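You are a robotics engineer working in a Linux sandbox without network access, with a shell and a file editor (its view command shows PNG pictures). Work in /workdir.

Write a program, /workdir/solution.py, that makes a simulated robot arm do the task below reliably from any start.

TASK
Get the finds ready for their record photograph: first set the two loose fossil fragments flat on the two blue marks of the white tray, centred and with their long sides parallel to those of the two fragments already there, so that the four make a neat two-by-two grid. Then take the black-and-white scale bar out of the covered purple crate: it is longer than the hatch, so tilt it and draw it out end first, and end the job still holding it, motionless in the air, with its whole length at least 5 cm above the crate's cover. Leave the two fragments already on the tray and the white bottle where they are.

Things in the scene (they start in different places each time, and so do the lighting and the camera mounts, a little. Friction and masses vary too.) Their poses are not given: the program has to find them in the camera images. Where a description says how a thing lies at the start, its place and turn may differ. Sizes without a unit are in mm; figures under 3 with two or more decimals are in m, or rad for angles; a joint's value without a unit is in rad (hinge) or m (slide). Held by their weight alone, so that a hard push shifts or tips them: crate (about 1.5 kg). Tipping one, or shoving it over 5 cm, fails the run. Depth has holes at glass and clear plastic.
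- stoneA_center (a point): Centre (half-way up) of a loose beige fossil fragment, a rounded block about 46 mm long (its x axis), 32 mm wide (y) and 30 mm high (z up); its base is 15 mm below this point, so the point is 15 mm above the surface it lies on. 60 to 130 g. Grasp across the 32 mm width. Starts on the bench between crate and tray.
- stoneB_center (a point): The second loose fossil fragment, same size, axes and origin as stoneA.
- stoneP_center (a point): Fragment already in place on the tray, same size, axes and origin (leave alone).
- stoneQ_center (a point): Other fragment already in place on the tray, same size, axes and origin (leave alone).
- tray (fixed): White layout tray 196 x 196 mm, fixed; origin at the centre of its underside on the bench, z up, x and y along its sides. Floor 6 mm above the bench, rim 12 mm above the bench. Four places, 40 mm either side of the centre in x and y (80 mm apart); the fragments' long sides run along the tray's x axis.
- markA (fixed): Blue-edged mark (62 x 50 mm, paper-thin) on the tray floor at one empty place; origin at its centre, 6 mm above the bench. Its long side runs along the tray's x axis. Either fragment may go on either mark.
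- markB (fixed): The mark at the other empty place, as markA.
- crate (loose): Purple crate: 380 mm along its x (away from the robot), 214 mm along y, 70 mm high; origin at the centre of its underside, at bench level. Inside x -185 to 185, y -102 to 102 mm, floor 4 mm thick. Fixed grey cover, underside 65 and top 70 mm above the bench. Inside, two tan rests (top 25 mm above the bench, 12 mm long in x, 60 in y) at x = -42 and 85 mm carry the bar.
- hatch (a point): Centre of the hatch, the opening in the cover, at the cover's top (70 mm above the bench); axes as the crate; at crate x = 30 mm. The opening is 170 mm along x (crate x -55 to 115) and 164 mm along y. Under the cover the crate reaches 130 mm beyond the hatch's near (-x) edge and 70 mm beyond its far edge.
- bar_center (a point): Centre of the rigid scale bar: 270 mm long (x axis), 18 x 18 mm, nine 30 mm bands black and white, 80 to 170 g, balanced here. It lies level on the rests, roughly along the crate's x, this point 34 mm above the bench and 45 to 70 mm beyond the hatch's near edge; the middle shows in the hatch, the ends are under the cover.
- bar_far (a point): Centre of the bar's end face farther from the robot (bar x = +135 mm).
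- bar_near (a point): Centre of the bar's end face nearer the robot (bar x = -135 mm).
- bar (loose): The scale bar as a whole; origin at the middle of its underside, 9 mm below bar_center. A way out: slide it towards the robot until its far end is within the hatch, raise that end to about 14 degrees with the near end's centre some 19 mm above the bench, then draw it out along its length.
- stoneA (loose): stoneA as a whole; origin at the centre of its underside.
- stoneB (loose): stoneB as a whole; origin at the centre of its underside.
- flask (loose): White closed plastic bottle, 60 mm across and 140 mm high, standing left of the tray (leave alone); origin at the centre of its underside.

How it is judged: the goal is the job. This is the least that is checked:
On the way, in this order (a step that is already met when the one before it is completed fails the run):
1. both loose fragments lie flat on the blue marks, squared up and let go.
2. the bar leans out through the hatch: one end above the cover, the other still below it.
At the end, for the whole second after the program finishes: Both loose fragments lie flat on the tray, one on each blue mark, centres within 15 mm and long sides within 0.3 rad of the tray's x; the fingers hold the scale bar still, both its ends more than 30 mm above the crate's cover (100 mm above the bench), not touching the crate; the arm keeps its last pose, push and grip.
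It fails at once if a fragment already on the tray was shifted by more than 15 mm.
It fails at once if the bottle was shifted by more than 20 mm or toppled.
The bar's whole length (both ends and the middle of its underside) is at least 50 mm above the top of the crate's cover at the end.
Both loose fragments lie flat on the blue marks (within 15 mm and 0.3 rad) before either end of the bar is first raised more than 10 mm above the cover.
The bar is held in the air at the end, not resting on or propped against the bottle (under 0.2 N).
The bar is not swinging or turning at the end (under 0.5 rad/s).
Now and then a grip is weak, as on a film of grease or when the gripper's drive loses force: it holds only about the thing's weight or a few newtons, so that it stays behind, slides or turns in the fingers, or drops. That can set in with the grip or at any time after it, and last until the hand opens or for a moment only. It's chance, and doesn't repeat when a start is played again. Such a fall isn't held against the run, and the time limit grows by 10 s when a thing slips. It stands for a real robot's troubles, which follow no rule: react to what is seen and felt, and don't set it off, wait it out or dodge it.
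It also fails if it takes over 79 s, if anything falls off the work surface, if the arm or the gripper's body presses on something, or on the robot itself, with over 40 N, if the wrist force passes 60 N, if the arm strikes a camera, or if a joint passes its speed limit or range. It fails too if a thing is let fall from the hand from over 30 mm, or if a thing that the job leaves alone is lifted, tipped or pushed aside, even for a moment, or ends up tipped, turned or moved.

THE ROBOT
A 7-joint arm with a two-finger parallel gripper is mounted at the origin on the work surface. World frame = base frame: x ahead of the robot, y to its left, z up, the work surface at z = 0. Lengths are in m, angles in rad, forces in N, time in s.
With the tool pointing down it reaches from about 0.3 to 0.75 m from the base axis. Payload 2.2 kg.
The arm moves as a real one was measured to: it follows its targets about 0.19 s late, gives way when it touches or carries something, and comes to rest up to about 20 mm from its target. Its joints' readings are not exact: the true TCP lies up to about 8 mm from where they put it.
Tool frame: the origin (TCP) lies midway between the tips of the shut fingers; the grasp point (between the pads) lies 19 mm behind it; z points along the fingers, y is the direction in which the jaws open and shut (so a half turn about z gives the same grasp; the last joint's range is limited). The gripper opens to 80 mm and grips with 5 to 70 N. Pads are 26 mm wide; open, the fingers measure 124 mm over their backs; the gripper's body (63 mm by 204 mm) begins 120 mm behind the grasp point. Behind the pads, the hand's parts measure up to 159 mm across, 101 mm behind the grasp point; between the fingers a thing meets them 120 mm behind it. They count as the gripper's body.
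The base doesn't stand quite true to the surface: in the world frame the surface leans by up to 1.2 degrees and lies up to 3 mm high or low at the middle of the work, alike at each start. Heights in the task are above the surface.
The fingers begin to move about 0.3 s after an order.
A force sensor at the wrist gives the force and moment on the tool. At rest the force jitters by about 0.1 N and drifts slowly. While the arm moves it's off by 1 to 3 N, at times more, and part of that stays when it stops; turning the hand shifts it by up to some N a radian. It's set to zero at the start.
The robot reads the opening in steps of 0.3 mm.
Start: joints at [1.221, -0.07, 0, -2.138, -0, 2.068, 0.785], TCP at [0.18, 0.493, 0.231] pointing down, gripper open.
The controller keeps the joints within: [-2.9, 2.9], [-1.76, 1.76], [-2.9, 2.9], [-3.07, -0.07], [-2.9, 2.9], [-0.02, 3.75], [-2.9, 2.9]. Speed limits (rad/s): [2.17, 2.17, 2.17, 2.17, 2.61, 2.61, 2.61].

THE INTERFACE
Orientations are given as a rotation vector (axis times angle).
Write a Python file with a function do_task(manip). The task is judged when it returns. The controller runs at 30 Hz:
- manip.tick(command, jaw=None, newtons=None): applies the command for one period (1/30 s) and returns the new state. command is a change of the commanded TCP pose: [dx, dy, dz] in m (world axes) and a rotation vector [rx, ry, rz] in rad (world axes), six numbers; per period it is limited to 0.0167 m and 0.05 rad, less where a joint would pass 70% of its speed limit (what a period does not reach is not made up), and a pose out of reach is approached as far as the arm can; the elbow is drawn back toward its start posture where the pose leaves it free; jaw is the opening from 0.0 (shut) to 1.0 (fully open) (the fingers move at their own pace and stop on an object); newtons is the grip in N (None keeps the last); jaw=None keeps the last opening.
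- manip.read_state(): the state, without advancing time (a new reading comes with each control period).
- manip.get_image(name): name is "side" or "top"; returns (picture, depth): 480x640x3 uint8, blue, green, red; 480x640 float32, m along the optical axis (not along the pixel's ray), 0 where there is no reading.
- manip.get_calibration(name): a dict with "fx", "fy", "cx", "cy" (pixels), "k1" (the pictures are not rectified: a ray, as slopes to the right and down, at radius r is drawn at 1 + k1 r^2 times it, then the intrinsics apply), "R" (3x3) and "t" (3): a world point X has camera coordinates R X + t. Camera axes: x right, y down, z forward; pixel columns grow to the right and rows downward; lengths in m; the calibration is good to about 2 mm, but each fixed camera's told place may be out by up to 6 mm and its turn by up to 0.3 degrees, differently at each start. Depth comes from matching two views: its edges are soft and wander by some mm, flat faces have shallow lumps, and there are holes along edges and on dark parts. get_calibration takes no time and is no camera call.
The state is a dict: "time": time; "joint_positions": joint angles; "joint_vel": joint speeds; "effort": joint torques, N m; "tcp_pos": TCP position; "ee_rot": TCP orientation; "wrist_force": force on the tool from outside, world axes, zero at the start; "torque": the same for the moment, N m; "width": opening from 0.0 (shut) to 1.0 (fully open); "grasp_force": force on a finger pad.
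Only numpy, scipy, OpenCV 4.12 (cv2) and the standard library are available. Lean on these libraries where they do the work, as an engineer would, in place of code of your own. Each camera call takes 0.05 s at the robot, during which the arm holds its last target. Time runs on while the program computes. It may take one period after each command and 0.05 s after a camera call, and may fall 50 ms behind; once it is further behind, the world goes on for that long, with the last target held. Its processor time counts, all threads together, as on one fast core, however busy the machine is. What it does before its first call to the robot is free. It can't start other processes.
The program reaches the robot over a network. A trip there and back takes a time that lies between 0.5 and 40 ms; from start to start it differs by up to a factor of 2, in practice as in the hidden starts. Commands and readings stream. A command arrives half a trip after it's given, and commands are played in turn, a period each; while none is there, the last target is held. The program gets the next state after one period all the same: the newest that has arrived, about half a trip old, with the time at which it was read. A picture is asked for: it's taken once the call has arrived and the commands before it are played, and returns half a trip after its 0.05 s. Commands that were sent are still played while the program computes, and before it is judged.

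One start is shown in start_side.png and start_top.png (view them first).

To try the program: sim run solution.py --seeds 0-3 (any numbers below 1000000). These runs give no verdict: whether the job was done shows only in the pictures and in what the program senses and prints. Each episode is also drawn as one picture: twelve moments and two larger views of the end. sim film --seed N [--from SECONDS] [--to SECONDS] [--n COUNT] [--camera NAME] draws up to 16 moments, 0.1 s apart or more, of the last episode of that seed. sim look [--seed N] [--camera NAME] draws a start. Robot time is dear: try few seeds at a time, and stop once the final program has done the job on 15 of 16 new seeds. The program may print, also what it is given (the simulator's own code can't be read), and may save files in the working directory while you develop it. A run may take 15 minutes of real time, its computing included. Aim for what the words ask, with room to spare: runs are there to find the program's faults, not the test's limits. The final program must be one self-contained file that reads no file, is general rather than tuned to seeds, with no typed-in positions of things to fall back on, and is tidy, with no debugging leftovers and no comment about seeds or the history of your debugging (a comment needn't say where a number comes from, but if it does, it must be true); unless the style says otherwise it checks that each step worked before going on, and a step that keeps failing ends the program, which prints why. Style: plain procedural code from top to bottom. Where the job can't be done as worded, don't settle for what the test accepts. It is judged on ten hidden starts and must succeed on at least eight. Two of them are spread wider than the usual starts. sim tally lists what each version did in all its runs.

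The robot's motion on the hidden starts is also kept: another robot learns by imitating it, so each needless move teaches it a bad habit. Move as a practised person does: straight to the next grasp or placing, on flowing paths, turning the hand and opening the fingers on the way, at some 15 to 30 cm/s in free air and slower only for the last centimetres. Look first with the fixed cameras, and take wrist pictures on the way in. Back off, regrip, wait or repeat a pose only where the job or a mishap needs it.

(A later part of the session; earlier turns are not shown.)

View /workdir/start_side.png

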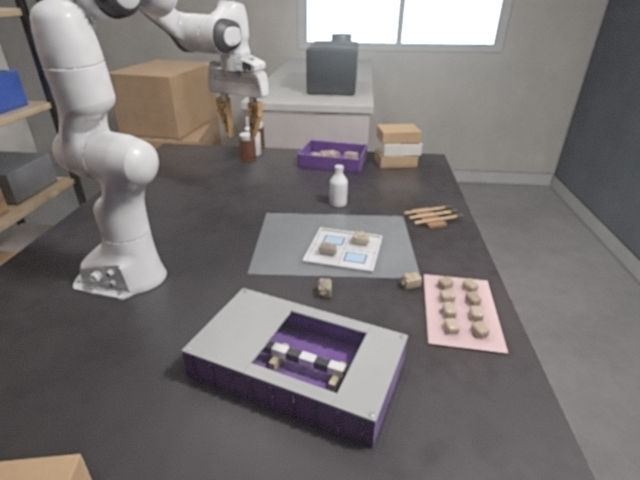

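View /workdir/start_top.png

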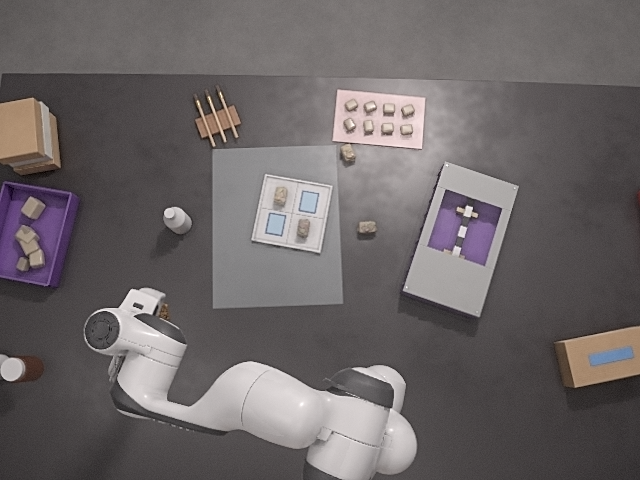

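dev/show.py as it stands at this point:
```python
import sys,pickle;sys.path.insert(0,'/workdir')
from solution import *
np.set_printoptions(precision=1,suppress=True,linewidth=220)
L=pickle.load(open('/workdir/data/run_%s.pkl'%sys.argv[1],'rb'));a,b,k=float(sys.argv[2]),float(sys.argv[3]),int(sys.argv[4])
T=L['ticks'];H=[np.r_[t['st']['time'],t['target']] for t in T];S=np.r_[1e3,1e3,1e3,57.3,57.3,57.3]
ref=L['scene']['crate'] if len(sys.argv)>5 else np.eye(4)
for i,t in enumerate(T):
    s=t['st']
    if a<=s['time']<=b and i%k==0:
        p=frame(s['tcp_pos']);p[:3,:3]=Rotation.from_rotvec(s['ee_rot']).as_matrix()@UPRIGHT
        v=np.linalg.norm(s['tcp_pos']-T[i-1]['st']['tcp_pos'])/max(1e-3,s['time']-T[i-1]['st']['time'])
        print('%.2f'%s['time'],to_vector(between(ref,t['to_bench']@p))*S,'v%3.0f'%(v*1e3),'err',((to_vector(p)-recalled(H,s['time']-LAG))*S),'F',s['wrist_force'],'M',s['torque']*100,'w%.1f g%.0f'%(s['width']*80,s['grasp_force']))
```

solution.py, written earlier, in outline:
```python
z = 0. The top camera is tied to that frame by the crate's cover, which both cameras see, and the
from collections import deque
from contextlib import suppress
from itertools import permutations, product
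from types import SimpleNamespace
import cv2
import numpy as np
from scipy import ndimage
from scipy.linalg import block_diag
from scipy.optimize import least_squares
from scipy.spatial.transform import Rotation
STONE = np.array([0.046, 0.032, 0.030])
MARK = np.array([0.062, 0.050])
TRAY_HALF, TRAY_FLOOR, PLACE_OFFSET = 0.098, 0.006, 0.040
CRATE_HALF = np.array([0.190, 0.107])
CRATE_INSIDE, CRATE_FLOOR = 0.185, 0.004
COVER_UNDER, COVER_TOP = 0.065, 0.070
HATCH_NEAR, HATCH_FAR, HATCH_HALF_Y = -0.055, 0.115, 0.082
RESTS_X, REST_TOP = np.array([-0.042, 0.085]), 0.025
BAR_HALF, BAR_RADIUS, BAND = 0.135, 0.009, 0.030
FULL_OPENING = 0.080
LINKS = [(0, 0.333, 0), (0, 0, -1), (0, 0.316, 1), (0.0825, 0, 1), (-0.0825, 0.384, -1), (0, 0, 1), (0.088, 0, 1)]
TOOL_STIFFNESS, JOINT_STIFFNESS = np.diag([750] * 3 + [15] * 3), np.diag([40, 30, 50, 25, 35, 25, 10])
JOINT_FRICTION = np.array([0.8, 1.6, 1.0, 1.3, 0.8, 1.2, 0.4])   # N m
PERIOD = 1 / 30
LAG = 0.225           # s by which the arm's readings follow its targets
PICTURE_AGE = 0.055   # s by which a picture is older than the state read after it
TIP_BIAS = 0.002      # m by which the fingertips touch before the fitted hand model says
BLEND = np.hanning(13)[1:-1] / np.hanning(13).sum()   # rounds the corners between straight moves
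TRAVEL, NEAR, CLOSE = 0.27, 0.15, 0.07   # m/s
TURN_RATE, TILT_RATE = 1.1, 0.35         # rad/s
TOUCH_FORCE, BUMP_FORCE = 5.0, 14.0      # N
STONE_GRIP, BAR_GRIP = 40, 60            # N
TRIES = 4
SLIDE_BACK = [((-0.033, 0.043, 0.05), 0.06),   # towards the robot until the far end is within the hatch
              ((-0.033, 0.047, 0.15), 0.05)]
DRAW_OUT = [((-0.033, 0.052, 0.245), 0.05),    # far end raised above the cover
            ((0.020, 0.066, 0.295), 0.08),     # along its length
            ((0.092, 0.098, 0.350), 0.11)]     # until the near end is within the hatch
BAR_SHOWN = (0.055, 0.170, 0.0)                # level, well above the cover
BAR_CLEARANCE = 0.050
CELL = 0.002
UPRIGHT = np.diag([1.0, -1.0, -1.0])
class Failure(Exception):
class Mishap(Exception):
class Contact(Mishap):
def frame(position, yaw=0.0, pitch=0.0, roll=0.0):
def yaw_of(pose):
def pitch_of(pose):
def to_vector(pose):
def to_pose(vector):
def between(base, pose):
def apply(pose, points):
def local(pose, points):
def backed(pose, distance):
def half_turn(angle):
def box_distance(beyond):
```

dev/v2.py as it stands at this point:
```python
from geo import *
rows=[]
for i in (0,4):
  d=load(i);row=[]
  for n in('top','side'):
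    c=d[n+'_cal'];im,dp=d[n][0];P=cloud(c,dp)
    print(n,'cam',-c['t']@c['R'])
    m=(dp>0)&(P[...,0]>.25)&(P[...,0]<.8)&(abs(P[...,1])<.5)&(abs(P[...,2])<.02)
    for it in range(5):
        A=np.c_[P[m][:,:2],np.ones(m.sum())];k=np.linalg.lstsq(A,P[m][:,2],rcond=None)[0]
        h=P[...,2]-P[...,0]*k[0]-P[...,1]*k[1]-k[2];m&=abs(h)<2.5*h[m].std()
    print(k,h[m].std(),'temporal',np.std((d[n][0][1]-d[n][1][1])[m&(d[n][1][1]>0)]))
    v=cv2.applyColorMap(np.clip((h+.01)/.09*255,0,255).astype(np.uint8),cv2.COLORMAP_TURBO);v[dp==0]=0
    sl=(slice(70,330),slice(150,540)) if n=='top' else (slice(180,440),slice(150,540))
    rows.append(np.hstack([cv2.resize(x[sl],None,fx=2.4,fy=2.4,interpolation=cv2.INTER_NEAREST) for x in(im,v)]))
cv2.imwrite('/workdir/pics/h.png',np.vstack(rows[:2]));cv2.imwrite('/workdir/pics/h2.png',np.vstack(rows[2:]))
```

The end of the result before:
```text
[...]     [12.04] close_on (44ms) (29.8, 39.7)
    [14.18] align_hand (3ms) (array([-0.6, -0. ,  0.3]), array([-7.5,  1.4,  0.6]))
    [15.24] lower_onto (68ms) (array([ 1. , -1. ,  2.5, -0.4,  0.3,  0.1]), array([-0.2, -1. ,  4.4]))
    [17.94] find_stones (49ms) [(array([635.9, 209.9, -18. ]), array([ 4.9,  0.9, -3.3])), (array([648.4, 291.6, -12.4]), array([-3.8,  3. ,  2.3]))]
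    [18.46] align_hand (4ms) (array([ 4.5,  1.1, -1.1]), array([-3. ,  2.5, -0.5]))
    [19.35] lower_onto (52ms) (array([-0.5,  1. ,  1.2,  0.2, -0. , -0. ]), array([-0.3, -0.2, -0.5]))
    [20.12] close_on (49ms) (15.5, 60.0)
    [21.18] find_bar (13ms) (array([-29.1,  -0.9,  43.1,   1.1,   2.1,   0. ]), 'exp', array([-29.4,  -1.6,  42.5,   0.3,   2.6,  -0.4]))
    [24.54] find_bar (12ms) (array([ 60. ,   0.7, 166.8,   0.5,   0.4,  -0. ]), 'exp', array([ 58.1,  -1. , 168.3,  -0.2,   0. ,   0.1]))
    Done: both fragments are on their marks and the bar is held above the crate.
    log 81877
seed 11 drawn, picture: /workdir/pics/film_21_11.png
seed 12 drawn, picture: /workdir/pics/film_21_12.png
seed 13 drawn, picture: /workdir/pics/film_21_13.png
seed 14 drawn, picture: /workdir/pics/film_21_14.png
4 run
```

```bash
cd /workdir/dev; python3 show.py 91346 3.5 5.6 2 | cut -c1-170; echo; python3 show.py 118430 4.2 5.8 2| cut -c1-170; echo; python3 show.py 118430 14.6 15.8 2| cut -c1-170;  echo; python3 show.py 91346 18.6 20.4 3| cut -c1-170; echo; python3 show.py 81877 20.1 24.6 3 c| cut -c1-170
```

```bash
cd /workdir/dev; cat > rp.py <<'E'
import sys,pickle,glob;sys.path.insert(0,'/workdir')
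import solution as S
from solution import *
np.set_printoptions(precision=1,suppress=True,linewidth=220)
def _v(p): return None if p is None else np.r_[to_vector(p)[:3]*1e3,np.degrees(to_vector(p)[3:])]
def replay(f):
  L=pickle.load(open(f,'rb'))
  class M:
    def get_calibration(s,n): return L[n+'_cal']
  sc=SimpleNamespace(**L['scene'])
  for n in('top','side'):
    c=open_camera(M(),n);c.pose=L['scene'][n];setattr(sc,n,c)
  for n,(im,dp),st,k in L['pics']:
    c=getattr(sc,n);c.picture,c.depth=im,dp;arm=SimpleNamespace(readings=[],forces=[],held=True if st['grasp_force']>5 else None)
    for t in L['ticks'][max(0,k-5):k]: note_state(arm,t['st'])
    note_state(arm,st);arm.to_bench=L['ticks'][min(k,len(L['ticks'])-1)]['to_bench'].copy()
    yield n,sc,arm,to_pose(recalled(arm.readings,st['time']-PICTURE_AGE))
def crop(cam,P,w=50,up=80,dn=30,k=4):
    u,v=project(cam,P[None])[0].astype(int);im=cv2.copyMakeBorder(cam.picture,200,200,200,200,0)
    return cv2.resize(im[v+200-up:v+200+dn,u+200-w:u+200+w],None,fx=k,fy=k,interpolation=cv2.INTER_CUBIC),lambda X:((project(cam,X)-[u-w,v-up]+.5)*k-.5).round().astype(int)
def sheet(t,n,name):
    t=t+[t[0]*0]*(-len(t)%n);cv2.imwrite('/workdir/pics/'+name,np.vstack([np.hstack(t[i:i+n]) for i in range(0,len(t),n)]))
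if __name__=='__main__':
  t=[]
  for f in sys.argv[1:]:
    for n,sc,arm,rd in replay('../data/run_%s.pkl'%f):
      if n!='side':continue
      H=arm.to_bench@rd;im,pr=crop(sc.side,H[:3,3])
      for q in pr(apply(H,[[sx*np.interp(z,[0,.12],[.01,.013]),sy*(arm.opening/2+np.interp(z,[0,.03,.08],[.004,.019,.038])),z] for z in(0,.03,.06,.09) for sx in(1,-1) for sy in(1,-1)])): cv2.circle(im,tuple(q),1,(0,255,0),-1)
      cv2.putText(im,'%.1f'%arm.state['time'],(5,20),0,.6,(0,255,255));t.append(im)
  sheet(t,5,'rp.png')
E
python3 rp.py 118430 106688
```

View /workdir/pics/rp.png

```text
3.52 [394.6 176.8   6.5  64.5  -0.1  -0.1] v  2 err [-0.7  0.6 -1.5  0.2 -0.1 -0.1] F [-0.1 -0.1  0.4] M [1.7 1.8 0.1] w44.9 g0
3.58 [394.7 176.6   6.5  64.4  -0.1  -0.1] v  3 err [-0.6  0.4 -1.5  0.2 -0.1 -0. ] F [ 0.  -0.2  0.3] M [1.2 2.6 0.5] w38.4 g0
3.65 [394.8 176.5   6.4  64.4  -0.1  -0. ] v  3 err [-0.5  0.3 -1.6  0.1 -0.1 -0. ] F [-0.7  1.3  1. ] M [50.4 31.2 -2.4] w31.8 g2
3.72 [394.8 176.5   6.4  64.4  -0.1  -0. ] v  1 err [-0.5  0.3 -1.6  0.1 -0.1 -0. ] F [-1.2 -0.9  4.1] M [-29.5  29.1   0.2] w29.8 g40
3.78 [394.9 176.5   6.4  64.3  -0.    0. ] v  1 err [-0.4  0.3 -1.6  0.1 -0.   0. ] F [-1.1 -1.   5.3] M [-30.6  33.3  -1.2] w29.8 g40
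3.85 [394.9 176.6   6.4  64.3   0.    0. ] v  2 err [-0.4  0.4 -1.6  0.   0.   0. ] F [ 0.5 -0.4  0.8] M [-9.1 -2.6 -0.1] w31.2 g10
3.92 [394.9 176.7   6.3  64.3   0.    0. ] v  2 err [-0.4  0.5 -1.7  0.   0.   0. ] F [ 0.6 -0.1  0.8] M [ -6.8 -13.   -0.7] w31.5 g6
3.98 [394.9 176.7   6.5  64.4   0.    0. ] v  6 err [-0.4  0.5 -1.5  0.1  0.   0. ] F [ 0.8  0.2 -0.4] M [  5.3 -15.   -0.8] w31.5 g6
4.05 [394.5 176.1   7.9  64.7  -0.2   0. ] v 30 err [-0.8 -0.1 -0.6  0.4 -0.2  0. ] F [-0.1  0.  -0.8] M [ 0.9 -3.8  1.4] w31.5 g6
4.12 [394.2 175.6  11.1  64.9  -0.4  -0. ] v 57 err [-1.1 -0.7  0.4  0.6 -0.4 -0. ] F [-0.7 -0.8 -1.2] M [-1.9 -4.5  0.6] w31.5 g6
4.18 [394.2 175.5  16.5  64.9  -0.6  -0. ] v 89 err [-1.1 -0.7  0.5  0.6 -0.6 -0. ] F [-1.1 -0.  -2.1] M [-0.2 -0.7  0.6] w31.2 g6
4.25 [394.5 176.1  23.9  64.8  -0.5   0.1] v118 err [-0.7 -0.1 -0.1  0.5 -0.5  0.1] F [-0.6  0.8 -1.8] M [0.4 2.5 0.9] w30.9 g6
4.32 [395.1 176.9  32.7  64.6  -0.4   0.1] v138 err [-0.2  0.7 -0.7  0.3 -0.4  0.1] F [ 0.3 -1.  -2.4] M [-3.2 -3.   0.1] w28.6 g5
4.38 [396.  177.8  42.6  64.4  -0.3   0.3] v154 err [ 0.7  1.6 -0.4  0.1 -0.3  0.3] F [ 0.1 -0.1 -0.1] M [-0.5  8.7  1.2] w15.2 g0
4.45 [398.7 179.2  52.9  63.6  -0.3   0.5] v162 err [ 2.7  2.8  0.6 -0.5 -0.3  0.5] F [-1.4  0.4  1.4] M [ 1.6 12.6  2.4] w4.3 g0
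4.52 [403.3 180.8  59.3  63.2  -0.2   0.5] v100 err [ 3.7  3.4 -0.5  0.1 -0.2  0.5] F [2.  0.6 3.2] M [  3.6 -26.3  -0.7] w1.1 g0
4.58 [403.  180.7  57.2  63.2  -0.4   0.6] v 69 err [-0.6  1.9 -0.3  1.2 -0.3  0.5] F [-0.4 -0.1  1.4] M [-4.4  0.3  0.7] w0.6 g0
4.65 [399.  179.6  50.4  63.4  -1.1   1. ] v128 err [ 3.5  2.3 12.8 -1.1 -0.8  0.8] F [-0.2 -0.2  0.3] M [ 0.9 -1.8 -0.9] w0.6 g0
4.72 [395.4 178.7  42.8  63.6  -1.7   1.3] v123 err [-0.1  1.4  5.2 -0.9 -1.4  1.1] F [-0.7 -0.2 -0.5] M [ 2.5  0.4 -0.7] w2.0 g0
4.78 [393.4 178.3  36.9  63.8  -2.2   1.4] v 82 err [-2.1  0.9 -0.6 -0.8 -1.8  1.2] F [-0.4  0.5 -1. ] M [ 5.  -0.2 -0.6] w7.4 g0
4.85 [392.9 178.2  34.   63.8  -2.3   1.5] v 32 err [-2.5  0.8 -3.6 -0.7 -1.9  1.2] F [-0.3  0.2 -0.1] M [11.   7.9  0.3] w13.7 g0
4.92 [393.2 178.4  33.9  63.8  -2.2   1.4] v 10 err [-2.2  1.  -3.6 -0.7 -1.9  1.2] F [-0.9  0.2  0.6] M [12.6 13.8 -1.4] w20.0 g0
4.98 [394.2 178.5  34.8  63.8  -2.1   1.3] v 21 err [-1.3  1.1 -2.8 -0.8 -1.8  1.1] F [-0.  -0.7  0.2] M [ 6.6 -5.4  0.3] w26.9 g0
5.05 [395.2 178.4  35.7  63.7  -2.    1.3] v 20 err [-0.2  1.  -1.9 -0.9 -1.6  1.1] F [-0.2 -0.5  0.3] M [ 5.5 -7.  -1. ] w33.5 g0
5.12 [396.  178.2  36.4  63.6  -1.9   1.2] v 14 err [ 0.5  0.8 -1.2 -0.9 -1.5  1. ] F [-0.4 -0.1  0.7] M [ 4.4 -7.5  0.2] w40.1 g0
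5.18 [396.3 178.1  36.8  63.5  -1.8   1.2] v  5 err [ 0.8  0.7 -0.8 -1.  -1.5  1. ] F [-0.1 -0.2  0.4] M [ 3.1 -6.5  0.2] w44.4 g0
5.25 [396.3 178.2  36.9  63.5  -1.8   1.2] v  3 err [ 0.8  0.8 -0.7 -1.  -1.5  1. ] F [-0.1 -0.5  0. ] M [ 3.2 -3.6 -0.6] w45.5 g0
5.32 [396.9 178.5  37.7  63.7  -1.7   1.1] v 22 err [ 1.4  1.2  0.1 -0.9 -1.4  0.9] F [-0.6  0.  -0.7] M [ 5.1 -4.1 -0.6] w45.8 g0
5.38 [398.1 179.   40.2  64.   -1.5   0.8] v 51 err [ 2.7  1.7  2.  -0.6 -1.2  0.6] F [-0.2  0.2 -0.2] M [ 3.5 -3.7  0.2] w46.1 g0
5.45 [400.  180.   44.8  64.2  -1.1   0.5] v 83 err [ 4.5  2.7  3.6 -0.3 -0.8  0.3] F [ 0.   0.  -0.8] M [2.7 0.4 1. ] w46.1 g0
5.52 [402.1 181.3  51.5  64.3  -0.5   0. ] v114 err [ 6.6  3.9  3.3 -0.2 -0.2 -0.2] F [ 0.8  0.8 -0.7] M [ 5.  -5.2  0.8] w46.1 g0
5.58 [402.9 181.8  60.2  64.4  -0.2  -0.1] v139 err [ 7.3  4.4  1.5 -0.2  0.1 -0.3] F [-0.1  0.1 -0. ] M [ 7.7 -0.4  0.6] w46.1 g0

4.20 [549.4  87.    6.7 -25.4  -0.2   0.6] v  3 err [-0.1  2.8 -1.3 -0.4 -0.2  0.6] F [-0.4  0.6 -0. ] M [ 7.6 -0.4  1. ] w45.5 g0
4.27 [549.4  86.7   6.5 -25.4  -0.3   0.7] v  5 err [-0.1  2.5 -1.5 -0.4 -0.3  0.7] F [-0.4  0.6  0. ] M [6.9 1.6 1.3] w39.2 g0
4.33 [549.4  86.3   6.4 -25.3  -0.3   0.6] v  7 err [-0.1  2.1 -1.6 -0.4 -0.3  0.6] F [-0.4  0.4 -0.1] M [-0.8  7.2  1.4] w32.6 g0
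4.40 [549.4  86.2   6.4 -25.2  -0.3   0.6] v  1 err [-0.1  2.  -1.7 -0.3 -0.3  0.6] F [-1.1  0.5  3.4] M [-1.1 38.8 -0.1] w29.8 g40
4.47 [549.4  86.2   6.4 -25.1  -0.3   0.6] v  0 err [-0.1  2.  -1.7 -0.1 -0.3  0.6] F [-1.2  0.2  4. ] M [-7.3 34.3 -0. ] w29.8 g40
4.53 [549.4  86.2   6.4 -25.   -0.3   0.6] v  0 err [-0.1  2.  -1.7 -0.  -0.3  0.6] F [-1.   0.3  2.2] M [-10.   18.1   2.5] w29.5 g40
4.60 [549.4  86.2   6.2 -24.9  -0.3   0.6] v  3 err [-0.   2.  -1.8  0.1 -0.3  0.6] F [-0.6  0.5  0.5] M [2.7 4.  2.4] w31.5 g5
4.67 [549.4  86.    6.2 -24.7  -0.2   0.6] v  3 err [-0.1  1.8 -1.8  0.2 -0.2  0.6] F [-0.5  0.8 -0.7] M [15.7  3.4  2. ] w31.5 g4
4.73 [549.6  85.3   7.2 -24.5  -0.1   0.3] v 25 err [ 0.1  1.1 -1.3  0.5 -0.1  0.3] F [-0.1  0.8 -1.5] M [16.2 -0.9  1.6] w31.5 g4
4.80 [549.4  83.8  10.1 -24.5   0.1  -0.2] v 57 err [-0.  -0.4 -0.6  0.4  0.1 -0.2] F [-0.5  0.4 -1.7] M [13.8 -0.9  2.8] w31.5 g4
4.87 [549.5  83.1  15.4 -24.8   0.3  -0.7] v 89 err [ 0.1 -1.1 -0.5  0.2  0.3 -0.7] F [-0.4  0.3 -1. ] M [13.1 -1.   1.8] w31.5 g4
4.93 [549.8  83.3  23.  -25.    0.3  -0.8] v121 err [ 0.3 -0.8 -1.  -0.1  0.3 -0.8] F [ 0.1  0.9 -1.2] M [6.1 4.4 1.5] w31.2 g4
5.00 [550.2  84.2  32.2 -25.2   0.3  -0.8] v145 err [ 0.7  0.  -1.2 -0.2  0.3 -0.8] F [ 0.3 -0.1 -0.7] M [4.9 2.9 1.1] w29.2 g4
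5.07 [550.9  85.8  42.5 -25.2   0.3  -0.5] v159 err [ 1.4  1.6 -0.6 -0.2  0.3 -0.5] F [-0.5 -0.2 -0.1] M [ 7.8 -2.1  1.3] w16.0 g0
5.13 [551.   88.4  52.8 -25.    0.3  -0.2] v159 err [ 1.7  3.4  0.5 -0.1  0.3 -0.2] F [-1.  -0.9  0.1] M [-4.2 -0.5  1.4] w4.6 g0
5.20 [551.2  91.7  60.6 -24.9   0.5   0. ] v108 err [ 2.8  2.6  0.8 -0.3  0.5  0. ] F [-1.4  1.7  2.6] M [22.3  8.8  2.1] w1.1 g0
5.27 [551.1  92.4  61.  -25.1   0.6  -0.1] v 27 err [ 3.4 -1.4  3.8 -0.7  0.5  0. ] F [0.7 1.4 2.4] M [21.1 -8.   2.6] w0.6 g0
5.33 [548.1  90.8  55.8 -25.2   0.2  -0.6] v109 err [-2.5  6.1 18.5 -0.  -0.1  0. ] F [-0.6  0.7  0.3] M [12.7  2.5  1.9] w0.6 g0
5.40 [545.   88.5  48.6 -25.3  -0.2  -1.1] v123 err [-5.5  3.7 11.3 -0.1 -0.5 -0.5] F [-0.6  1.2 -0.3] M [14.   4.1  0.5] w1.7 g0
5.47 [543.4  86.3  42.1 -25.4  -0.4  -1.4] v 97 err [-7.1  1.5  4.9 -0.2 -0.7 -0.8] F [-1.1 -0.3 -0.6] M [10.9  1.4  0.8] w6.6 g0
5.53 [543.1  85.   38.1 -25.5  -0.5  -1.6] v 52 err [-7.5  0.1  0.9 -0.3 -0.8 -0.9] F [-0.1  0.2 -1.3] M [10.3  0.   0.8] w12.9 g0
5.60 [543.5  84.8  37.2 -25.5  -0.5  -1.5] v  8 err [-7.1 -0.2 -0.1 -0.3 -0.8 -0.9] F [-0.6 -0.2 -0.9] M [10.   2.6  1.3] w19.5 g0
5.67 [544.5  85.3  37.9 -25.4  -0.3  -1.4] v 23 err [-6.   0.4  0.6 -0.2 -0.6 -0.8] F [-0.2  0.  -0.9] M [10.7 -2.6  0.7] w26.0 g0
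5.73 [545.5  86.3  38.9 -25.3  -0.3  -1.3] v 26 err [-5.1  1.4  1.6 -0.1 -0.6 -0.7] F [-0.4  0.3 -0.6] M [12.4 -3.   2.6] w32.6 g0
5.80 [546.2  87.2  39.9 -25.2  -0.2  -1.2] v 22 err [-4.3  2.3  2.6 -0.  -0.5 -0.6] F [-0.3  0.5  0.4] M [15.  -4.3  2.5] w39.2 g0

14.71 [458.7 464.4  53.7   1.1   0.4   0.3] v 77 err [-4.8  7.  -0.4  0.   0.4  0.3] F [-0.6  2.1 -0.7] M [23.3  8.9  1.3] w29.2 g40
14.78 [460.9 462.3  48.2   0.8   0.6   0.4] v 97 err [-2.6  5.   0.7 -0.2  0.6  0.4] F [-1.1  0.2 -1.1] M [9.3 3.7 1.8] w29.2 g40
14.84 [463.1 459.   43.2   0.6   0.7   0.2] v 94 err [-0.4  1.7  0.6 -0.5  0.7  0.2] F [-0.3  0.4 -0.1] M [8.1 2.1 1.6] w29.2 g40
14.91 [464.9 455.5  38.6   0.3   0.6   0. ] v 90 err [ 1.3 -1.8 -2.1 -0.7  0.6  0. ] F [-0.8  0.1 -0. ] M [ 7.1 -6.8  2.2] w29.2 g40
14.97 [465.4 452.6  33.5   0.1   0.4  -0.3] v 90 err [ 1.6 -4.9 -2.4 -0.9  0.4 -0.3] F [-0.7 -1.5 -1.6] M [-5.7  5.5 -0. ] w29.2 g40
15.04 [465.3 451.4  28.1   0.1   0.2  -0.6] v 80 err [ 0.6 -6.4 -1.5 -1.   0.2 -0.6] F [-0.4 -0.8 -1.2] M [ 1.7 -0.1  1.4] w29.2 g40
15.11 [465.5 451.8  23.1   0.   -0.   -0.7] v 75 err [-0.5 -6.4 -0.9 -1.  -0.  -0.7] F [-0.9  0.3 -1.1] M [6.4 4.8 2. ] w29.2 g40
15.18 [466.4 453.1  18.5   0.1  -0.1  -0.7] v 71 err [-0.7 -5.4 -0.7 -1.  -0.1 -0.7] F [-1.4  0.8 -1.4] M [ 8.2 -0.8  3.4] w29.2 g40
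15.24 [467.5 454.8  14.7   0.1  -0.   -0.6] v 61 err [-0.1 -3.9 -1.1 -1.  -0.  -0.6] F [-0.3  0.4 -1.3] M [11.8 -1.5  2.3] w29.2 g40
15.31 [468.5 456.2  14.3   0.1   0.1  -0.4] v 32 err [ 0.9 -2.5  0.4 -0.9  0.1 -0.4] F [ 0.5  0.6 -0.5] M [22.6 -2.5 -0.7] w29.2 g40
15.38 [469.4 457.6  14.8   0.1   0.2  -0.3] v 22 err [ 1.8 -1.1  1.7 -0.9  0.2 -0.3] F [-0.2  0.5 -0.5] M [12.7 -2.5  2.5] w29.2 g40
15.44 [469.5 457.9  14.3   0.1   0.2  -0.3] v 10 err [ 1.9 -0.8  1.3 -0.9  0.2 -0.3] F [-0.1  1.3 -0.8] M [12.7  3.6  1.1] w29.2 g40
15.51 [469.6 457.7  13.9   0.2   0.2  -0.4] v  2 err [ 1.9 -0.2  0.8 -0.6  0.2 -0.2] F [-1.4  0.3  1.8] M [-5.2 27.6  1.5] w29.2 g40
15.57 [469.8 457.6  14.    0.2   0.3  -0.4] v  4 err [2.  2.1 0.2 0.1 0.3 0.1] F [-0.7  1.   1. ] M [22.2 13.4  3.3] w29.2 g40
15.64 [470.  457.5  14.    0.2   0.3  -0.4] v  3 err [2.1 1.9 0.2 0.1 0.3 0.1] F [-1.2  0.8  1.7] M [23.1 19.4  3.1] w30.6 g14
15.71 [470.3 457.2  14.    0.2   0.4  -0.5] v  8 err [2.4 1.7 0.2 0.1 0.4 0.1] F [-0.6  0.4  0.2] M [10.1  5.   1.5] w35.5 g0
15.78 [470.7 456.7  13.9   0.1   0.4  -0.5] v 11 err [2.8 1.2 0.1 0.  0.4 0. ] F [-0.8  0.6 -0.2] M [6.9 2.2 2.5] w41.8 g0

18.68 [541.3 158.6  61.8   2.8   0.3  -0.3] v 82 err [-1.  -0.4 -2.2  1.9  0.3 -0.3] F [ 0.1 -0.1 -0.6] M [ 7.7 -8.1 -1.2] w29.2 g40
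18.86 [544.5 158.9  45.7   1.5   0.5  -0.2] v 90 err [ 0.1  0.7 -1.6  0.9  0.5 -0.2] F [ 0.8  0.4 -0.4] M [8.9 3.4 0.2] w29.2 g40
18.96 [544.2 159.1  38.3   1.1   0.4  -0.1] v 70 err [-0.2  0.9 -2.7  0.6  0.4 -0.1] F [-0.8  0.2 -0.4] M [7.7 3.7 0.2] w29.2 g40
19.06 [543.8 159.3  31.4   0.9   0.4  -0.1] v 70 err [-0.5  1.  -3.8  0.4  0.4 -0.1] F [ 0.2  0.2 -1. ] M [ 8.8  4.  -0.1] w29.2 g40
19.16 [543.3 159.1  24.5   0.9   0.3  -0.1] v 67 err [-0.5  0.6 -1.8  0.3  0.3 -0.1] F [-0.6  0.9 -0.3] M [8.6 3.6 0.4] w29.2 g40
19.26 [542.9 158.9  18.5   0.8   0.2  -0.1] v 57 err [-0.4  0.2 -0.8  0.3  0.2 -0.1] F [-0.7  0.  -0.9] M [9.5 3.4 0.4] w29.2 g40
19.36 [543.3 159.1  16.4   0.8   0.3  -0.1] v 16 err [ 0.2  0.3  1.8  0.2  0.3 -0.1] F [ 0.1 -0.1  0.4] M [ 6.2 -9.2  0.9] w29.2 g40
19.46 [543.4 159.1  16.4   0.8   0.3  -0.1] v  0 err [ 0.3  0.3  3.3  0.2  0.3 -0.1] F [-1.1 -0.2  2.3] M [-11.7  25.9  -1.2] w29.2 g40
19.56 [543.4 159.1  16.4   0.8   0.3  -0.1] v  0 err [ 0.2  0.3  3.4  0.2  0.3 -0.1] F [-1.2 -0.3  2.7] M [-10.5  26.9   0.1] w29.2 g40
19.66 [543.4 159.1  16.3   0.8   0.3  -0.1] v  0 err [ 0.2  0.3  3.3  0.2  0.3 -0.1] F [-1.1 -0.1  3.2] M [-5.6 27.5  0.8] w29.2 g40
19.76 [543.4 159.1  16.3   0.7   0.3  -0.1] v  0 err [ 0.2  0.3  3.3  0.2  0.3 -0.1] F [-1.1  0.   3.6] M [ 1.  27.   1.2] w29.2 g40
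19.86 [543.4 159.1  16.3   0.7   0.3  -0. ] v  0 err [ 0.2  0.3  3.3  0.1  0.3 -0. ] F [-1.1  0.1  3.9] M [ 7.8 25.4 -0.5] w29.2 g40
19.96 [543.4 159.   16.3   0.7   0.3  -0. ] v  0 err [ 0.2  0.2  3.3  0.1  0.3 -0. ] F [-1.1  0.1  4.5] M [12.6 27.5  0.6] w29.2 g40
20.06 [543.3 159.   16.3   0.7   0.3  -0. ] v  0 err [ 0.2  0.2  3.3  0.1  0.3 -0. ] F [-1.1  0.3  4.9] M [11.3 29.7  0.5] w29.2 g40
20.16 [543.3 159.   16.3   0.7   0.3  -0. ] v  0 err [ 0.2  0.2  3.2  0.1  0.3 -0. ] F [-1.1  0.3  5.2] M [10.7 31.   1.1] w29.2 g40
20.26 [543.4 159.1  16.3   0.6   0.3   0. ] v  0 err [0.2 0.3 3.3 0.1 0.3 0. ] F [-1.6 -0.1  5.9] M [-4.4 50.   0.5] w29.2 g40
20.36 [543.4 159.1  16.3   0.6   0.3   0. ] v  0 err [ 0.  0. -0. -0. -0.  0.] F [-1.7 -0.1  5.8] M [-5.1 48.3  0.2] w29.2 g40

20.15 [16.5  4.2 20.9  1.2  0.3  0.3] v  1 err [ 0.3  2.  -2.1  0.1  0.3  0.3] F [-0.8  0.3  2.5] M [ 4.7 29.5  2.3] w15.5 g60
20.25 [16.5  4.2 20.9  1.2  0.4  0.4] v  1 err [ 0.4  2.  -2.2  0.1  0.4  0.4] F [-0.8  0.3  3.2] M [ 5.  30.5  1.8] w15.5 g60
20.35 [16.6  4.2 20.9  1.2  0.4  0.4] v  1 err [ 0.4  2.  -2.1  0.   0.4  0.4] F [-0.4  0.1  1.8] M [-0.6 18.3  3.8] w15.5 g60
20.45 [16.7  4.1 21.2  1.2  0.4  0.4] v  6 err [ 0.5  1.9 -2.2  0.   0.4  0.4] F [-0.4  0.4 -1.6] M [ 4.2 12.6  0.3] w15.5 g60
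20.55 [17.3  3.7 22.7  1.1  0.6  0.4] v 22 err [ 1.1  1.5 -2.6 -0.   0.5  0.4] F [ 0.7  0.2 -2. ] M [ 5.2  3.1 -0.6] w15.5 g60
20.65 [16.8  2.7 25.1  1.   0.9  0.3] v 29 err [ 2.4  0.9 -2.8 -0.1  0.5  0.3] F [ 1.2  0.1 -1.5] M [ 5.7  0.  -1.1] w15.5 g60
20.75 [13.6  1.6 27.2  0.7  1.2  0.1] v 48 err [ 3.8  0.3 -1.9 -0.3  0.4  0.1] F [ 0.3 -0.1 -1.7] M [6.  2.2 0. ] w15.5 g60
20.85 [ 7.8  0.5 28.6  0.3  1.4  0. ] v 67 err [ 3.9 -0.4 -0.8 -0.4  0.2  0. ] F [ 0.8  0.3 -1.6] M [ 5.5  6.3 -1.2] w15.5 g60
20.95 [ 0.4 -0.5 29.3  0.2  1.7 -0.1] v 77 err [ 2.7 -1.3 -0.3 -0.4 -0.  -0.1] F [ 0.7  0.4 -2.5] M [ 3.8  9.6 -0.1] w15.5 g60
21.05 [-7.4 -1.3 29.5  0.2  2.  -0.2] v 78 err [ 1.1 -2.  -0.3 -0.2 -0.2 -0.2] F [ 0.   0.1 -1.3] M [ 4.8 12.4 -0.3] w15.5 g60
21.15 [-14.7  -1.9  29.6   0.3   2.3  -0.4] v 69 err [-0.2 -2.4 -0.5  0.1 -0.3 -0.3] F [-0.4 -0.1 -2.2] M [ 1.9 18.9 -0.7] w15.5 g60
21.34 [-21.2  -0.3  31.    0.2   4.4  -0.2] v 24 err [-0.2 -0.4 -0.7  0.2 -0.1 -0.2] F [-0.4 -0.  -1.9] M [ 5.4 20.3 -2.1] w15.5 g60
21.44 [-23.2   0.4  32.3   0.2   5.2  -0.1] v 20 err [-2.2 -0.  -0.6  0.1 -0.7 -0.1] F [-0.   0.4 -1.7] M [ 0.9 35.3 -0.3] w15.5 g60
21.54 [-21.9   0.9  34.    0.    6.6  -0.1] v 30 err [-1.1  0.7  0.5  0.   0.1 -0.1] F [-0.2  0.  -2. ] M [ 0.5 34.  -0.6] w15.5 g60
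21.64 [-19.1   1.7  35.9  -0.1   8.7   0. ] v 31 err [ 1.1  1.9  0.5 -0.1  0.2  0. ] F [ 0.5  0.3 -1.9] M [ 1.9 35.5 -0.8] w15.5 g60
21.74 [-18.1   1.8  37.5  -0.1  10.6   0.1] v 16 err [ 1.7  2.1 -0.  -0.1  0.1  0.1] F [ 0.7  0.6 -1.9] M [-0.5 46.  -0.8] w15.5 g60
21.84 [-18.4   1.1  39.1  -0.1  12.3   0.1] v 21 err [ 0.9  1.3 -0.6 -0.1 -0.2  0.1] F [ 0.1  0.3 -2.2] M [-2.5 55.8 -0.8] w15.5 g60
21.94 [-18.7   0.4  41.    0.   13.2   0.1] v 18 err [-1.9  0.  -1.1  0.  -0.7  0.1] F [-0.6  0.7 -2.2] M [12.5 74.8  2.3] w15.5 g60
22.04 [-16.   -0.4  42.8   0.2  13.6   0. ] v 46 err [-4.9 -1.3 -1.4  0.1 -1.2  0. ] F [-1.2 -0.3 -1.8] M [-11.5  70.7  -1.7] w15.5 g60
22.14 [-8.9 -0.2 46.1  0.3 14.1 -0.1] v 92 err [-5.3 -1.2 -0.2  0.3 -1.1 -0.1] F [-0.3 -0.1 -2.1] M [-6.4 68.7 -1.8] w15.5 g60
22.24 [ 0.9  0.7 49.9  0.3 14.9 -0. ] v109 err [-3.3  0.1  1.6  0.3 -0.7 -0. ] F [-1.1  0.7 -1.1] M [-5.9 63.5 -0.6] w15.5 g60
22.34 [10.5  1.9 53.   0.2 15.5  0.2] v 97 err [-1.6  1.6  2.5  0.2 -0.5  0.3] F [-0.1 -0.3 -0.4] M [-3.  64.9  0.2] w15.5 g60
22.44 [19.1  1.6 55.1  0.3 16.   0.3] v 84 err [-0.6  1.6  2.5  0.2 -0.4  0.3] F [-0.3  0.6 -1.7] M [-5.1 67.  -0.4] w15.5 g60
22.54 [26.6  0.7 56.2  0.4 16.4  0.3] v 74 err [-0.7  0.6  1.4  0.4 -0.4  0.3] F [ 1.1  0.4 -1.8] M [-8.6 71.2 -1.2] w15.5 g60
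22.64 [34.  -0.4 57.5  0.7 16.8  0.2] v 79 err [-1.4 -0.7 -0.1  0.7 -0.4  0.2] F [ 0.3  0.  -2.4] M [-9.7 76.3 -1.4] w15.5 g60
22.74 [42.7 -1.5 60.3  0.8 17.4  0. ] v 98 err [-1.9 -1.9 -1.1  0.8 -0.4  0. ] F [ 0.4 -0.2 -2.3] M [-10.8  79.2  -1.6] w15.5 g60
22.84 [52.6 -1.9 64.7  0.6 18.   0. ] v114 err [-1.7 -2.3 -1.2  0.6 -0.2  0. ] F [-0.2 -1.  -2. ] M [-11.9  79.4  -1.7] w15.5 g60
22.94 [63.4 -1.2 70.   0.4 18.6  0.1] v122 err [-1.  -1.4 -0.3  0.4 -0.   0.1] F [ 0.2  0.2 -1.7] M [-9.8 80.1 -1.1] w15.5 g60
23.04 [74.1  0.1 75.5  0.3 19.1  0.1] v120 err [-0.3  0.1  0.6  0.3  0.1  0.1] F [ 0.2 -0.3 -1.5] M [-7.9 81.1 -0.1] w15.5 g60
23.14 [84.4  1.1 80.5  0.2 19.5  0.1] v112 err [-0.2  1.1  1.2  0.2  0.1  0.1] F [-1.1  1.2 -1.9] M [-7.3 81.5  0.2] w15.5 g60
23.24 [93.8  1.4 85.1  0.2 19.7  0.1] v100 err [-0.6  1.4  1.2  0.2 -0.1  0.1] F [-0.1  0.4 -2.9] M [-9.3 81.  -1.6] w15.5 g60
23.34 [100.9   1.7  91.3   0.2  19.5   0. ] v 95 err [-1.6  1.5  1.   0.2 -0.4  0. ] F [-0.7 -0.4 -1.9] M [-5.6 83.5 -0.3] w15.5 g60
23.44 [106.1   1.7  99.9   0.2  18.7   0. ] v104 err [-0.1  1.7 -1.9  0.2 -0.3  0. ] F [-1.3  0.3 -2.8] M [-6.8 79.7 -0.9] w15.5 g60
23.54 [109.    1.1 111.7   0.2  17.4   0.1] v130 err [ 2.7  1.6 -5.   0.2 -0.   0.1] F [ 0.7  0.3 -1.2] M [-7.  71.4 -0.5] w15.5 g60
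23.64 [109.2   0.2 125.2   0.1  15.9   0.1] v134 err [ 4.2  0.9 -4.9  0.1  0.2  0.1] F [ 1.1  0.6 -2.1] M [-6.2 58.  -1. ] w15.5 g60
23.74 [105.5  -0.3 136.5   0.1  14.1   0. ] v110 err [ 4.1  0.5 -1.3  0.1  0.3  0. ] F [ 0.9 -0.7 -1.1] M [-5.7 51.3 -1.7] w15.5 g60
23.84 [ 99.1  -0.  143.5  -0.   12.1  -0. ] v 89 err [ 2.8  0.5  2.2 -0.   0.3 -0. ] F [ 0.3  0.6 -0.7] M [-2.8 49.9 -0.8] w15.5 g60
23.94 [ 92.    0.7 146.8  -0.1  10.   -0.1] v 75 err [ 1.1  0.9  2.7 -0.1  0.3 -0.1] F [-0.   0.1 -1.1] M [-2.1 44.7 -0.6] w15.5 g60
24.04 [ 84.8   1.6 148.3  -0.1   7.9  -0. ] v 75 err [-0.7  1.6  1.4 -0.1  0.2 -0. ] F [-0.2  0.1 -2.4] M [-1.8 35.7 -0.1] w15.5 g60
24.14 [ 77.5   2.7 150.3  -0.1   5.7   0.1] v 77 err [-2.8  2.3  0.6 -0.1  0.1  0.1] F [-0.5  0.7 -3.3] M [ 2.4 31.1 -0.6] w15.5 g60
24.24 [ 71.5   3.1 153.1  -0.1   3.6   0.2] v 59 err [-3.4  2.5  0.6 -0.1  0.   0.2] F [-0.2  0.3 -1.4] M [ 5.  25.9 -0.9] w15.5 g60
24.34 [ 68.5   2.  155.4  -0.1   1.9   0.2] v 30 err [-1.2  1.8  0.3 -0.1  0.2  0.2] F [-1.  -0.1 -1.1] M [ 5.1 16.6  0.3] w15.5 g60
24.44 [ 68.4   0.2 156.2  -0.1   0.9   0.1] v 19 err [ 1.9  0.6 -0.3 -0.1  0.3  0.1] F [ 0.2 -0.1 -0.9] M [ 1.6  6.9 -0.5] w15.5 g60
24.54 [ 68.9  -0.9 155.6  -0.2   0.5   0.1] v 13 err [ 3.3 -0.4 -1.3 -0.2  0.1  0.1] F [ 0.2  0.4 -1.4] M [1.8 2.2 0.1] w15.5 g60
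```

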